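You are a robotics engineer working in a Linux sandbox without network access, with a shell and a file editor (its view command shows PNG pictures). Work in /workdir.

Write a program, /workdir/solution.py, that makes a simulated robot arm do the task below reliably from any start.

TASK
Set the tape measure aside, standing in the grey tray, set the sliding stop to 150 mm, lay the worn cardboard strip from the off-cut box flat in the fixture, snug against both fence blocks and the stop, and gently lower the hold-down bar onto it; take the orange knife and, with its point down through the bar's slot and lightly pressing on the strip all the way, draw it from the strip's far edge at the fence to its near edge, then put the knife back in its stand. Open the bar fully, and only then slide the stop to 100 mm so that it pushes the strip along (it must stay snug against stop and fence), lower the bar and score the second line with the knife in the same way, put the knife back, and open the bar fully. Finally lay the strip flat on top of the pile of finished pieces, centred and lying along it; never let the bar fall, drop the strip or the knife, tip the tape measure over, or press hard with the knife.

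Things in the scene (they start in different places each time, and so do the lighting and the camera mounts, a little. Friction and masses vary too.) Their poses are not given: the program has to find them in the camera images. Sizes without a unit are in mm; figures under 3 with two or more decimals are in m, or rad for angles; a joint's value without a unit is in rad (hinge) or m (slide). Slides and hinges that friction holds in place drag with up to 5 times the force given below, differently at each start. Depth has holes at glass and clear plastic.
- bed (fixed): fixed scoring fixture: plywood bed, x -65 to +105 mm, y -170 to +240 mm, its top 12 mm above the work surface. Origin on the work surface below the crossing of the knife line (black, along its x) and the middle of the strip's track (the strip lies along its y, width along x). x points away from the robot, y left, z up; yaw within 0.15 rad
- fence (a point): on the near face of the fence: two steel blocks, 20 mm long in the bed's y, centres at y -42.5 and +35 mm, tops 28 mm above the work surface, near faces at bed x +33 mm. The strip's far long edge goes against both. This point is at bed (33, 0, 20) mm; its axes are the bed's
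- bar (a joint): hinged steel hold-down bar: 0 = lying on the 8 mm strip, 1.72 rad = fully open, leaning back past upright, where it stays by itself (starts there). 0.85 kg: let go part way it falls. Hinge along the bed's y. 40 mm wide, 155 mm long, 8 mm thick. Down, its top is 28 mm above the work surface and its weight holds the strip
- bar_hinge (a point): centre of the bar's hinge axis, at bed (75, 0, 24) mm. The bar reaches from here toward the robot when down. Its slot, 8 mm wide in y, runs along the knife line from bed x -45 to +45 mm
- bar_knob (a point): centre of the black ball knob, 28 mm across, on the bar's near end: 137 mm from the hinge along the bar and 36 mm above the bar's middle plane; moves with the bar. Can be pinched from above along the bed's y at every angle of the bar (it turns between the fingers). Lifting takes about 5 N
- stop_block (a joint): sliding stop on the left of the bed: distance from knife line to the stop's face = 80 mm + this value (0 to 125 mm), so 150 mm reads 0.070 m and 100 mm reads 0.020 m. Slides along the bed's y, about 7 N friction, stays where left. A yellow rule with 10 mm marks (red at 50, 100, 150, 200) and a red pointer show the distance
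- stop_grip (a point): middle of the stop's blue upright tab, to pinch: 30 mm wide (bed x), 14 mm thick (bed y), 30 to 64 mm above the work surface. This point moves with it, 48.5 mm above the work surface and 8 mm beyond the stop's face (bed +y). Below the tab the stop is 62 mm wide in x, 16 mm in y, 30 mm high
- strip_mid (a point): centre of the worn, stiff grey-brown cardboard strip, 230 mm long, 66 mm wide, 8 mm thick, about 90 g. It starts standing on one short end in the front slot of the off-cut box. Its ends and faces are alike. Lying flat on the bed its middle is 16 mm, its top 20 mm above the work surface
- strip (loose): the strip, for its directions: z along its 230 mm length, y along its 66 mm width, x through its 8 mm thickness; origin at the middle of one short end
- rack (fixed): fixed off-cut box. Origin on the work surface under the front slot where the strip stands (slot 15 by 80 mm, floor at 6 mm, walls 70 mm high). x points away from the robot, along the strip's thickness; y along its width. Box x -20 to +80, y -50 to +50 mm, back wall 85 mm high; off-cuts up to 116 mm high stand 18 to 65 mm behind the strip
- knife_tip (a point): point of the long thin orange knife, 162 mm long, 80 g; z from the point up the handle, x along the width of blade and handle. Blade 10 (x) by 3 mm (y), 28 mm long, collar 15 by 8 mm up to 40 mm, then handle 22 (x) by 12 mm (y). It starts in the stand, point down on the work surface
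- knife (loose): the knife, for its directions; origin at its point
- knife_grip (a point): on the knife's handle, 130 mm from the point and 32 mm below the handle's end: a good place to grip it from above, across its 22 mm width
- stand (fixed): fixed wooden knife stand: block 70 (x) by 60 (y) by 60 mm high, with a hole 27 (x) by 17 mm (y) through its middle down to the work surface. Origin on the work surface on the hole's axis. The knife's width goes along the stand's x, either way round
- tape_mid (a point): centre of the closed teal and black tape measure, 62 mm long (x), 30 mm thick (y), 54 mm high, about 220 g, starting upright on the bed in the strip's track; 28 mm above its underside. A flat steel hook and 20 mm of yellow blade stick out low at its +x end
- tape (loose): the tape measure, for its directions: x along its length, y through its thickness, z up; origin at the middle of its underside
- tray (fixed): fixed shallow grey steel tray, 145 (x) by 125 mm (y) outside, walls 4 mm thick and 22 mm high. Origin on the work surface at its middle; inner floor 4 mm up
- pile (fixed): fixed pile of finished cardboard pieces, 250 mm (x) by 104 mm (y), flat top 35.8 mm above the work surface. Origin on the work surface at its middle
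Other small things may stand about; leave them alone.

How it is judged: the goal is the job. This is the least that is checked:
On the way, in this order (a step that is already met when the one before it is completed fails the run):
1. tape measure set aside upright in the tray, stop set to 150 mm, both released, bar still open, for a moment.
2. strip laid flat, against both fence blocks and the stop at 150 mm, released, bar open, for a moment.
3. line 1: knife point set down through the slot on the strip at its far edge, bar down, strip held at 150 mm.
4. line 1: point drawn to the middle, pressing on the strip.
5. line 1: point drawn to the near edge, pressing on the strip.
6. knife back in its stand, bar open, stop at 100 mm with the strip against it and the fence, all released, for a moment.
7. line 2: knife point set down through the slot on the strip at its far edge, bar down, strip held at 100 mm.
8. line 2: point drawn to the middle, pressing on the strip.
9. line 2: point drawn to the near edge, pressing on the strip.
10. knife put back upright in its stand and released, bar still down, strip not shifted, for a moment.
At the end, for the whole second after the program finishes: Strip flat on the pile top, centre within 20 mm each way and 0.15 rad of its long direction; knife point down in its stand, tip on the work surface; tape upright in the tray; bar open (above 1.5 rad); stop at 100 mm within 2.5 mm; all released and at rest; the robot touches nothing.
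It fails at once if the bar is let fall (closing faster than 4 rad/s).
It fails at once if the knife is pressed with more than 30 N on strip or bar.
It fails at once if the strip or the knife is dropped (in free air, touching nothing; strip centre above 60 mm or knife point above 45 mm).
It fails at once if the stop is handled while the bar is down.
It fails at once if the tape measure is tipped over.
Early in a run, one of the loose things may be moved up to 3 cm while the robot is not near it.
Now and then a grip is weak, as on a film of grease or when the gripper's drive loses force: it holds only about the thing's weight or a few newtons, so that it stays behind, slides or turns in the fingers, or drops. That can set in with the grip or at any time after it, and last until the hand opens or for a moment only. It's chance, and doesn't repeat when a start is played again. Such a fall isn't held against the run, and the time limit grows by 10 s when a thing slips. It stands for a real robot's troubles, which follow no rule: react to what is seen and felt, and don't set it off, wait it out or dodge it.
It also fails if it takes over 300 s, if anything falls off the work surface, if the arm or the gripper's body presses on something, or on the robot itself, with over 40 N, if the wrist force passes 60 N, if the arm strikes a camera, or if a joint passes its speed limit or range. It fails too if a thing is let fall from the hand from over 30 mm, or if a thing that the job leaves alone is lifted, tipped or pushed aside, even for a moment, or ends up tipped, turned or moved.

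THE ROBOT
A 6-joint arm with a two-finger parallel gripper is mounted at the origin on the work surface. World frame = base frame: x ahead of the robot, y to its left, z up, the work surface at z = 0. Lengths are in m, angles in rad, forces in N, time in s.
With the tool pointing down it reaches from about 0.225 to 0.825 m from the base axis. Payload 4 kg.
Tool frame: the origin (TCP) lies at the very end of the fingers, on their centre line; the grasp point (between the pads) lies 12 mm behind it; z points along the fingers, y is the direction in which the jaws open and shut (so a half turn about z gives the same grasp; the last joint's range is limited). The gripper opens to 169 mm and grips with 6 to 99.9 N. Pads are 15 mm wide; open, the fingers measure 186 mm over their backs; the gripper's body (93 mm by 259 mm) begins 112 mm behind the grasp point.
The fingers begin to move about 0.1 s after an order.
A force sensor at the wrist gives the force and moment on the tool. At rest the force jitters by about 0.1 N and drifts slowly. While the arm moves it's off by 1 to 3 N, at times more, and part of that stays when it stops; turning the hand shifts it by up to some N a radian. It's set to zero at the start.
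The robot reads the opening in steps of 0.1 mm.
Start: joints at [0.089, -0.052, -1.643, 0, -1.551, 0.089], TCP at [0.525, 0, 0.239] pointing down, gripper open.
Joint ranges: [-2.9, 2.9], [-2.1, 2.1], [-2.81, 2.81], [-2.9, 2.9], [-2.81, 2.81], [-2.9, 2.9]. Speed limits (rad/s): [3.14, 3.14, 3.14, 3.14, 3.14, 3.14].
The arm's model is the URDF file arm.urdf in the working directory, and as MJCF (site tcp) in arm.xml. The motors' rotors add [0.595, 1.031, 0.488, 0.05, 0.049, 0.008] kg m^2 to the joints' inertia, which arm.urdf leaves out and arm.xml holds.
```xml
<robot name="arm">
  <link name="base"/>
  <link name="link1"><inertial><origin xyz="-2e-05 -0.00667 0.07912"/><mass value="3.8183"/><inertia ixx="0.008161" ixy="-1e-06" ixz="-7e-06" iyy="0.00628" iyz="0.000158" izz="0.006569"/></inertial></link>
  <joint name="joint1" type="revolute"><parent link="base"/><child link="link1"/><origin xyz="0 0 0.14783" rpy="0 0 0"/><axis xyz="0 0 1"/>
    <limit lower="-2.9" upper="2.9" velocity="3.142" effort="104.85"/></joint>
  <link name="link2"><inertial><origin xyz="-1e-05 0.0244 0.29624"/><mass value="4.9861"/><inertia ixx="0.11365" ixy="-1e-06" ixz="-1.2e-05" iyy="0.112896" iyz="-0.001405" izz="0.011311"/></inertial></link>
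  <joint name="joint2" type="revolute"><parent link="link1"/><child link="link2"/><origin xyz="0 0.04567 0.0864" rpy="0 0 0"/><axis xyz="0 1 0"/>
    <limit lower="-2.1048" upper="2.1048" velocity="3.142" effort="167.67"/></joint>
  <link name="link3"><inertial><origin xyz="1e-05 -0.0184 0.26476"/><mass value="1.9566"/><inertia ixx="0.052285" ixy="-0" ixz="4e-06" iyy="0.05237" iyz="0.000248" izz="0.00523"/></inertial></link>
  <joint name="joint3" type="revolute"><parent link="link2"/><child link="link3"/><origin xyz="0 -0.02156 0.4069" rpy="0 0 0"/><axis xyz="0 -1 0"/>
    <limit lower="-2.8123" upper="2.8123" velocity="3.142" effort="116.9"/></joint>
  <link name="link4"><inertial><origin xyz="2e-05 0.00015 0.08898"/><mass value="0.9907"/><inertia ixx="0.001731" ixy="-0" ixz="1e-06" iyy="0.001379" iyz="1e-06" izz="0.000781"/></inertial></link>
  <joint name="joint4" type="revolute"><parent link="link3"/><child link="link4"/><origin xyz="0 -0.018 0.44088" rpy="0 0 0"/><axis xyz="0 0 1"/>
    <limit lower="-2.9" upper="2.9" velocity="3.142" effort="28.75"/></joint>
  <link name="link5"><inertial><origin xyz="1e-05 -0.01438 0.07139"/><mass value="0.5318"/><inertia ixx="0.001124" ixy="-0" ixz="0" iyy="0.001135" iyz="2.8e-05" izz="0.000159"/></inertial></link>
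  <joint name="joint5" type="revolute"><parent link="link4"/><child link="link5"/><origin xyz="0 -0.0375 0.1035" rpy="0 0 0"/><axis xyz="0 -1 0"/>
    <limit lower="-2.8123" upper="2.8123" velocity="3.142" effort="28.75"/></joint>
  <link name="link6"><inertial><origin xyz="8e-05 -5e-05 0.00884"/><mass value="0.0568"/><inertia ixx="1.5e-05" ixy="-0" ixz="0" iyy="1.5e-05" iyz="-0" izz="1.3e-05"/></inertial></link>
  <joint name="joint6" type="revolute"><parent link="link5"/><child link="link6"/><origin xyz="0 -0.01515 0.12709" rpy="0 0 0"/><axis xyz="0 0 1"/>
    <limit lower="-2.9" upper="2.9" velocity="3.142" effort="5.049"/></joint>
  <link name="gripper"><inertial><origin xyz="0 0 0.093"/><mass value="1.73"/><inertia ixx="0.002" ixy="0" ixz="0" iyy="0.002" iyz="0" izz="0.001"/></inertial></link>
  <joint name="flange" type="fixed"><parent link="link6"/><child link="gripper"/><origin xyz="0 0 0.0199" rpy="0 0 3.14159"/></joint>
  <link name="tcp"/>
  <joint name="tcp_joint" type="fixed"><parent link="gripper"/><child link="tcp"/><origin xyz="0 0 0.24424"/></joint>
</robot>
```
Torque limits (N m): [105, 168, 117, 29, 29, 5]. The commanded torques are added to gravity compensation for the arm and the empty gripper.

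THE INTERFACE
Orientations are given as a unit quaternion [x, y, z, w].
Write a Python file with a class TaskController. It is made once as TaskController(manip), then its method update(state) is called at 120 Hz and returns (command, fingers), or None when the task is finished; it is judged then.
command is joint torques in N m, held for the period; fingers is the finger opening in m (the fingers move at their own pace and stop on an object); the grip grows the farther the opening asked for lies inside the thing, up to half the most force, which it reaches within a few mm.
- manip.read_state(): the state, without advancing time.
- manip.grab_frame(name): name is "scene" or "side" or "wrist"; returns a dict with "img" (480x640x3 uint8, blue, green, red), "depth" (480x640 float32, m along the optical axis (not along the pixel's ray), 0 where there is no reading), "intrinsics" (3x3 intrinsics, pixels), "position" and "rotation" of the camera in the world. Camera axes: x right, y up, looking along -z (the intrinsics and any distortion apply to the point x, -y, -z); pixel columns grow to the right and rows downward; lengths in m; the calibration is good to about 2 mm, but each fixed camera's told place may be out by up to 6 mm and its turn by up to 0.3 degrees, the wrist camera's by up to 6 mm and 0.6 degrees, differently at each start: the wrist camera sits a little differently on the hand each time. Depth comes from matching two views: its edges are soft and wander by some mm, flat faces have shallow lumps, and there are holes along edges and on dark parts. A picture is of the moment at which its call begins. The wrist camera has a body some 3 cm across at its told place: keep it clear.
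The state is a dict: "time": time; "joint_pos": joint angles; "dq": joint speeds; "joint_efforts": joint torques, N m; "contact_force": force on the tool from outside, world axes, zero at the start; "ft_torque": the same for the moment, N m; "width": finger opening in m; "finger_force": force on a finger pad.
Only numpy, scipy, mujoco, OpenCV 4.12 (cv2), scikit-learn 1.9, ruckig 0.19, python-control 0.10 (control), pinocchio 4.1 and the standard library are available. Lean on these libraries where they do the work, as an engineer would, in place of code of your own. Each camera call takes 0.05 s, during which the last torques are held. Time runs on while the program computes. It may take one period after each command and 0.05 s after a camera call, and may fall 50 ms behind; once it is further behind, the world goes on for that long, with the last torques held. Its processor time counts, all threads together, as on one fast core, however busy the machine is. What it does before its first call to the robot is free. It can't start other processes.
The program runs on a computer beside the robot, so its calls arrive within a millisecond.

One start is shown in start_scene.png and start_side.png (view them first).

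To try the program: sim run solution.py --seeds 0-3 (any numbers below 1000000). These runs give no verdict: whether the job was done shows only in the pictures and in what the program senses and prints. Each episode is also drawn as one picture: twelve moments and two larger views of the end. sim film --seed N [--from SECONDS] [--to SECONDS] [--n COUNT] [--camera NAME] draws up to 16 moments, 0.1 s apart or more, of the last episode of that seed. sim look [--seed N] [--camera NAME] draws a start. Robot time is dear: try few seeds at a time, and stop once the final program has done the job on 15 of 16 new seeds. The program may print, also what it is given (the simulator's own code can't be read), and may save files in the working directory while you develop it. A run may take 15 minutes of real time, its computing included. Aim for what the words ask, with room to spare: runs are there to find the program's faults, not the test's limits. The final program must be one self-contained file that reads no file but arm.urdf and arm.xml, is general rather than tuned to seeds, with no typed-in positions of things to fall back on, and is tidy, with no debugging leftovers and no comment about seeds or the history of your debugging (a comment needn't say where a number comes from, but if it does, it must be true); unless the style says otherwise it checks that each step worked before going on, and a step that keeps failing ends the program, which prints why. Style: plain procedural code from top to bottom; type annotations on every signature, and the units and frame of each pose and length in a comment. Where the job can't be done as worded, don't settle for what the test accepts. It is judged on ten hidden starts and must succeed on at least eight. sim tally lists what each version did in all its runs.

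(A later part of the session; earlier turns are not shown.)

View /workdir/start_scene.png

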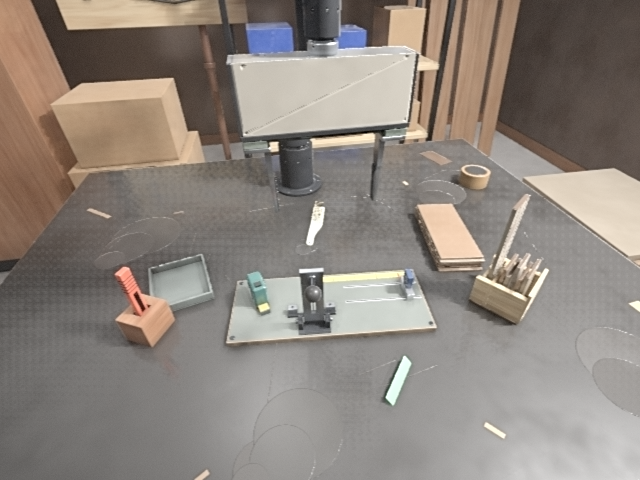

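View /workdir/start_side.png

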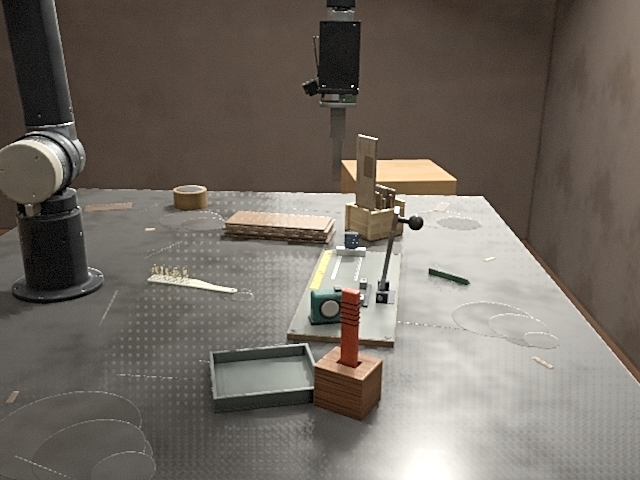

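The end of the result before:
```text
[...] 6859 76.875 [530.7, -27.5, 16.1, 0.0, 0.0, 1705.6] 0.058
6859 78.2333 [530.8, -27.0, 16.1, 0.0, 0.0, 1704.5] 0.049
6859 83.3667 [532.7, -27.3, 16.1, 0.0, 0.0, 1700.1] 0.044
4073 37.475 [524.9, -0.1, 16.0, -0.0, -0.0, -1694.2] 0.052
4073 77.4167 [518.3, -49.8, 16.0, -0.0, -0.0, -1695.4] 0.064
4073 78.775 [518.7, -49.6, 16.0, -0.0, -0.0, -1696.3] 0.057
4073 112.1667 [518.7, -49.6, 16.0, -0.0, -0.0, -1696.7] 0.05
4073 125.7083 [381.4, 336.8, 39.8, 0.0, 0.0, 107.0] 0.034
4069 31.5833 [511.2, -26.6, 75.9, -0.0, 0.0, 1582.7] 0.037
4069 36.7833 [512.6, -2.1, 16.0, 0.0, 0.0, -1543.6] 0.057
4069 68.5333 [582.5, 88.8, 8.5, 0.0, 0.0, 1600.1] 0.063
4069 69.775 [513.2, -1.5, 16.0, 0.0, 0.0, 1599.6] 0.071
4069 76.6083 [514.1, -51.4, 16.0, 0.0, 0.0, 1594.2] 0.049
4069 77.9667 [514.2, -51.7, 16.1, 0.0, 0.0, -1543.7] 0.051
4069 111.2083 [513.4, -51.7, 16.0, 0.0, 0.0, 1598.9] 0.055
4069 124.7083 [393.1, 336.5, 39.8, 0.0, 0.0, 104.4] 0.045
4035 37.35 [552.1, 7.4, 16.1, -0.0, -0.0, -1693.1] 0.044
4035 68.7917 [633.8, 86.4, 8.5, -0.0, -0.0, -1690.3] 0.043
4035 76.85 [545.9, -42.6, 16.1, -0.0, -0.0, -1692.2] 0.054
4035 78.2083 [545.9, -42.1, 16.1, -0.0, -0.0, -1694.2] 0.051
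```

```bash
cd /workdir; cat > dev/ed.py <<'EOF'
class Ed:
    def __init__(s): s.s=open('/workdir/solution.py').read()
    def cut(s,a,b,new):
        assert s.s.count(a)==1,(a,s.s.count(a))
        i=s.s.index(a); j=s.s.index(b,i) if b else len(s.s); s.s=s.s[:i]+new+s.s[j:]
    def rep(s,a,b):
        assert s.s.count(a)==1,(a,s.s.count(a)); s.s=s.s.replace(a,b)
    def save(s): open('/workdir/solution.py','w').write(s.s)
EOF
PYTHONPATH=dev python3 - <<'EOF'
from ed import Ed
e=Ed()
e.rep('''    """A thing carried upright. Its frame has z up and its origin at its lowest point."""
''','''    """A thing in the fingers."""
''')
e.rep("    level: Callable[[Array], float]  # height (m) to carry it at over a point (m, world)\n","")
e.rep("type Test =","type Level = Callable[[Array], float]  # height (m) to carry a thing at over a point (m, world)\ntype Test =")
e.rep("float, float]]) -> Callable[[Array], float]:","float, float]]) -> Level:")
e.rep("""        if 0.19 < size[0] < 0.235 and 0.046 < size[1] < 0.07 and face[2, 2] > 0.2:
            strip, top = face @ at(z=-STRIP_SIZE[2] / 2), face[2, 3]
""","""        strip, top = face @ at(z=-STRIP_SIZE[2] / 2), face[2, 3]
        support = face[2, 2] > LEVEL and min(abs(top - BED_TOP), abs(top - PILE_TOP)) < 0.002
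        if 0.19 < size[0] < 0.235 and 0.046 < size[1] < 0.07 and face[2, 2] > 0.2 and not support:
""")
e.cut("def see_held_strip","def carrying_level",'''def see_held_strip(view: View, tcp: Pose, last: Pose) -> Pose | None:
    """The tool's pose in the strip's frame; last is the same as it was before."""
    face = see_held_face(view, tcp, last[0, :3:2])
    if face is None:
        return None
    end, along = face
    return hand(STRIP_SIZE[0] / 2 - end @ along, 0, last[2, 3], 0, np.arctan2(along[1], along[0]))


# ---------------------------------------------------------------- carrying things

''')
e.cut("def check_load","# ---------------------------------------------------------------- survey",'''def measure_load(robot: Robot, load: Load) -> Steps[float]:
    """Update the grasp from a wrist picture. Returns how far (m) the thing has sunk in the fingers."""
    view = yield from look(robot)
    tcp, last = tool(robot), load.grasp
    seen = load.see(view, tcp, last) if holding(robot, load.width) else None
    if seen is not None:
        load.grasp = seen
    return (tcp @ inverse(last))[2, 3] - (tcp @ inverse(load.grasp))[2, 3]


def check_load(robot: Robot, load: Load) -> Steps[bool]:
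    """Measure the grasp; False if the thing is gone.

    A thing that has slid down may be standing on something in a grip that no longer holds it.
    The hand then follows it down, and grips afresh if the thing did not come along.
    """
    sunk = yield from measure_load(robot, load)
    if sunk > 0.008:
        report(robot, f"the thing has slid {sunk * 1000:.0f} mm in the fingers")
        free = yield from move(robot, raised(forward(robot.target), -sunk), 0.04, pressed(robot, 5.0))
        yield from relax(robot)
        risen = -(yield from measure_load(robot, load))
        if holding(robot, load.width) and (not free or risen > sunk / 2):
            yield from regrip(robot, load.width)
    if not holding(robot, load.width):
        report(robot, "the thing has slipped out of the fingers")
    return holding(robot, load.width)


def carry(robot: Robot, load: Load, goal: Pose, level: Level) -> Steps[bool]:
    """Carry an upright thing, whose origin is its lowest point, to above its pose goal. False if it is lost.

    It goes low, so that if it slides it lands while still between the fingers, and the hand stops
    as soon as the grip weakens.
    """
    for _ in range(2 * ATTEMPTS):
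        if not (yield from check_load(robot, load)):
            return False
        here = forward(robot.target) @ inverse(load.grasp)
        halt = either(weakened(robot), pressed(robot, 10.0))
        shortfall, distance = level(here[:3, 3]) - here[2, 3], np.linalg.norm(goal[:2, 3] - here[:2, 3])
        if shortfall > 0.003:
            yield from move(robot, raised(forward(robot.target), shortfall), 0.1, halt)
        elif distance > 0.006:
            path = between(here, goal, 5 + int(distance / 0.015))
            for pose, fading in zip(path, np.linspace(shortfall, 0, len(path))):
                pose[2, 3] = level(pose[:3, 3]) - fading
            yield from follow(robot, [pose @ load.grasp for pose in path], 0.22 if firm(robot) else 0.08, halt)
        else:
            return True
    raise JobError("the thing in the hand keeps slipping or catching")


''')
e.rep("Load(TAPE_SIZE[1], grasp, see_held_tape, level)","Load(TAPE_SIZE[1], grasp, see_held_tape)")
e.rep("carry(robot, load, place)","carry(robot, load, place, level)")
e.rep("Load(KNIFE_WIDTH, grasp, see_held_knife, level)","Load(KNIFE_WIDTH, grasp, see_held_knife)")
e.rep("carry(robot, load, start)","carry(robot, load, start, level)")
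e.rep("""carry(robot, load, scene.stand)):
            report(robot, "the knife has slipped out of the fingers")
""","""carry(robot, load, scene.stand, level)):
""")
e.cut("def resting_places","def on_pile",'''def resting_places(places: list[tuple[Pose, float]], grasp: Pose, obstacles: Array) -> Iterator[Pose]:
    """Tool poses, best first, that lay the strip at one of places (pose, cost); grasp is in the strip's frame.

    If the strip has swung far round in the fingers, the surface it is laid on turns it back.
    """
    laying = strip_grasp(0.0, np.clip(np.arctan2(grasp[2, 0], grasp[0, 0]), -0.87, 0.87))
    laying[0, 3] = grasp[0, 3]
    options = []
    for (place, cost), turn in product(places, (0.0, np.pi)):
        pose = place @ at(yaw=turn) @ laying
        options.append((pose, cost, [pose, raised(pose, 0.06), raised(pose, STRIP_CRUISE_HEIGHT - pose[2, 3])]))
    return ranked(options, STRIP_OPENING, obstacles)


''')
e.cut("def take_strip","def strip_gaps",'''def choose_strip_grip(scene: Scene, strip: Pose, view: View, places: list[tuple[Pose, float]],
                      obstacles: Array) -> tuple[Pose, Pose]:
    """A grip near the strip's middle that suits places: the tool's pose in the world and in the strip's frame."""
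    around = surface_points(view)
    local = np.abs(transform(inverse(strip), around))
    around = around[np.any(local > STRIP_SIZE / 2 + [0.006, 0.003, 0.003], axis=1) & near(around, strip[:3, 3], 0.3)]
    if scene.strip_in_rack:
        pinches = product((0.0,), (0.0, 0.02), (-np.pi / 4, -0.7, -0.87))
    else:
        pinches = product((0.0, np.pi), (0.0, 0.004, -0.004, 0.02, -0.02, 0.05, -0.05, 0.08, -0.08),
                          (np.pi / 4, -np.pi / 4, 0.35, -0.35))
    options = []
    for turn, along, tilt in pinches:
        grasp = strip_grasp(along, tilt)
        pose = strip @ at(yaw=turn) @ grasp
        cost = abs(along) + 0.02 * abs(abs(tilt) - np.pi / 4) + 0.003 * (tilt < 0)
        options.append(((pose, grasp), cost, [pose, pose @ at(z=-0.04)]))
    grips = list(ranked(options, STRIP_OPENING, np.vstack([thinned(around, 0.004), scene.tall])))
    suited = (option for option in grips if next(resting_places(places, option[1], obstacles), None) is not None)
    return first(chain(suited, grips), "take the strip")


def lay_strip(robot: Robot, scene: Scene, load: Load, places: list[tuple[Pose, float]], obstacles: Array) -> Steps[None]:
    """Carry the held strip to one of places, or to the pile if it is held awkwardly, and lower it there."""
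    for _ in range(3 * ATTEMPTS):
        if not (yield from check_load(robot, load)):
            return
        here, halt = forward(robot.target), either(weakened(robot), pressed(robot, 15.0))
        strip, speed = here @ inverse(load.grasp), 0.35 if firm(robot) else 0.1
        if scene.strip_in_rack:
            shortfall = RACK_WALL + 0.008 + STRIP_SIZE[0] / 2 - strip[2, 3]
            if shortfall > 0.004:
                yield from move(robot, raised(here, shortfall), min(speed, CAREFUL), halt)
            elif (yield from move(robot, at(*(0.05 * strip[:3, 2])) @ here, min(speed, CAREFUL), halt)):
                scene.strip_in_rack = False
            continue
        goal = first(chain(resting_places(places, load.grasp, obstacles),
                           resting_places([(on_pile(scene), 0.0)], load.grasp, scene.tall)), "lay the strip down")
        if near(here[:3, 3], goal[:3, 3], 0.01) and here[2, 3] < goal[2, 3] + 0.065:
            yield from move(robot, raised(goal, 0.006), 0.08, pressed(robot, 12.0))
            yield from touch_down(robot, 0.009, 3.0)
            yield from relax(robot)
            return
        yield from travel(robot, raised(goal, 0.06), STRIP_CRUISE_HEIGHT, speed, halt)
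    raise JobError("the strip keeps slipping or catching")


def move_strip(robot: Robot, scene: Scene, strip: Pose, view: View, places: list[tuple[Pose, float]],
               obstacles: Array) -> Steps[None]:
    """One try at taking the strip from its pose strip, seen in view, to one of places (pose, cost)."""
    pose, grasp = choose_strip_grip(scene, strip, view, places, obstacles)
    robot.opening = STRIP_OPENING
    if scene.strip_in_rack:
        lift = strip[:3, 0] * (RACK_WALL + 0.008 - RACK_FLOOR)
        yield from move(robot, pose @ at(z=-0.04), FAST)
    else:
        lift = np.array([0.0, 0.0, 0.07])
        yield from travel(robot, pose @ at(z=-0.04), STRIP_CRUISE_HEIGHT)
    if not (yield from pick_up(robot, pose, STRIP_SIZE[1], at(*lift) @ pose)):
        return
    yield from lay_strip(robot, scene, Load(STRIP_SIZE[1], grasp, see_held_strip), places, obstacles)
    if not scene.strip_in_rack:
        scene.strip_spot = tool(robot)[:3, 3]
    yield from release(robot, STRIP_OPENING)
    yield from move(robot, forward(robot.target) @ at(z=-0.05), CAREFUL)


''')
e.save()
EOF
python3 -c "import solution"; time sim run dev/wrap.py --seeds 4-7
```

```text
seed 4: ran (149.77 s, 0.98 s of it while the program computed)
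  peaks (forces smoothed over 0.04 s; joint_speed as a share of its limit): {'wrist_N': 14.01, 'joint_speed': 0.69}
  printed:
    /workdir/dev/data/r26698_f5fe
      8.4 s: found the fixture, the tray, the knife stand, the pile and the strip
     18.2 s: the tape measure stands in the tray, 1 mm from its middle
     26.1 s: the stop is at 150.0 mm
     52.3 s: the strip is 0.0 mm from the fence and 0.4 mm from the stop
     59.6 s: the bar is at 0.00 rad
     72.2 s: scored the line, pressing with 5.4 to 7.8 N
     79.7 s: the knife is in its stand, its point 0.3 mm above the work surface
     88.3 s: the bar is at 1.72 rad
     96.0 s: the stop is at 100.2 mm
     97.2 s: the strip is 0.2 mm from the fence and 0.2 mm from the stop
    104.4 s: the bar is at 0.00 rad
    116.9 s: scored the line, pressing with 5.4 to 8.5 N
    124.4 s: the knife is in its stand, its point 0.2 mm above the work surface
    132.6 s: the bar is at 1.72 rad
    146.9 s: the strip lies on the pile, 1.1 mm off centre, turned 0.000 rad
    148.2 s: the stop is at 100.5 mm
    148.5 s: done
seed 5: ran (157.27 s, 0.92 s of it while the program computed)
  peaks (forces smoothed over 0.04 s; joint_speed as a share of its limit): {'wrist_N': 14.25, 'joint_speed': 0.68}
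  printed:
    /workdir/dev/data/r26698_9ee8
      8.4 s: found the fixture, the tray, the knife stand, the pile and the strip
     18.9 s: the tape measure stands in the tray, 1 mm from its middle
     26.8 s: the stop is at 150.8 mm
     53.1 s: the strip is -0.1 mm from the fence and 0.4 mm from the stop
     60.4 s: the bar is at 0.00 rad
       [weak at 71.90 f=24.2 w=0.0218]
     72.1 s: the grip is weak: gripping afresh
       [weak ends 72.17 f=0.0]
     79.1 s: scored the line, pressing with 5.3 to 8.3 N
     86.7 s: the knife is in its stand, its point 0.4 mm above the work surface
     95.4 s: the bar is at 1.72 rad
    103.2 s: the stop is at 100.7 mm
    104.3 s: the strip is 0.0 mm from the fence and 0.1 mm from the stop
    111.6 s: the bar is at 0.00 rad
    124.2 s: scored the line, pressing with 5.4 to 8.0 N
    131.8 s: the knife is in its stand, its point 0.4 mm above the work surface
    140.2 s: the bar is at 1.72 rad
    154.5 s: the strip lies on the pile, 2.1 mm off centre, turned 0.002 rad
    155.7 s: the stop is at 100.2 mm
    156.0 s: done
seed 6: ran (150.82 s, 0.94 s of it while the program computed)
  peaks (forces smoothed over 0.04 s; joint_speed as a share of its limit): {'wrist_N': 13.99, 'joint_speed': 0.68}
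  printed:
    /workdir/dev/data/r26698_f7d3
      8.3 s: found the fixture, the tray, the knife stand, the pile and the strip
     18.4 s: the tape measure stands in the tray, 1 mm from its middle
     26.4 s: the stop is at 150.4 mm
     53.0 s: the strip is 0.1 mm from the fence and 0.7 mm from the stop
     60.3 s: the bar is at 0.00 rad
     73.0 s: scored the line, pressing with 5.5 to 7.7 N
     80.5 s: the knife is in its stand, its point 0.4 mm above the work surface
     89.1 s: the bar is at 1.72 rad
     97.0 s: the stop is at 100.4 mm
     98.1 s: the strip is -0.1 mm from the fence and 0.7 mm from the stop
    105.3 s: the bar is at 0.00 rad
    117.8 s: scored the line, pressing with 5.3 to 7.9 N
    125.3 s: the knife is in its stand, its point 0.3 mm above the work surface
    133.6 s: the bar is at 1.72 rad
    148.0 s: the strip lies on the pile, 0.6 mm off centre, turned 0.001 rad
    149.3 s: the stop is at 100.3 mm
    149.5 s: done
seed 7: ran (147.46 s, 0.97 s of it while the program computed)
  peaks (forces smoothed over 0.04 s; joint_speed as a share of its limit): {'wrist_N': 17.28, 'joint_speed': 0.68}
  printed:
    /workdir/dev/data/r26698_998d
      8.5 s: found the fixture, the tray, the knife stand, the pile and the strip
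     18.9 s: the tape measure stands in the tray, 0 mm from its middle
     27.2 s: the stop is at 150.3 mm
     49.2 s: the strip is 0.9 mm from the fence and 0.2 mm from the stop
     56.5 s: the bar is at 0.00 rad
     69.3 s: scored the line, pressing with 5.3 to 7.8 N
     77.0 s: the knife is in its stand, its point -0.5 mm above the work surface
     85.6 s: the bar is at 1.73 rad
     93.4 s: the stop is at 100.2 mm
     94.5 s: the strip is 0.9 mm from the fence and -0.2 mm from the stop
    101.8 s: the bar is at 0.00 rad
    114.3 s: scored the line, pressing with 5.4 to 7.5 N
    122.0 s: the knife is in its stand, its point -0.3 mm above the work surface
    130.3 s: the bar is at 1.73 rad
    144.7 s: the strip lies on the pile, 0.6 mm off centre, turned 0.004 rad
    145.9 s: the stop is at 100.6 mm
    146.2 s: done
seed 4 drawn, picture: /workdir/pics/film_11_4.png
seed 5 drawn, picture: /workdir/pics/film_11_5.png
seed 6 drawn, picture: /workdir/pics/film_11_6.png
seed 7 drawn, picture: /workdir/pics/film_11_7.png
4 run

real	2m47.986s
user	0m0.033s
sys	0m0.004s
```

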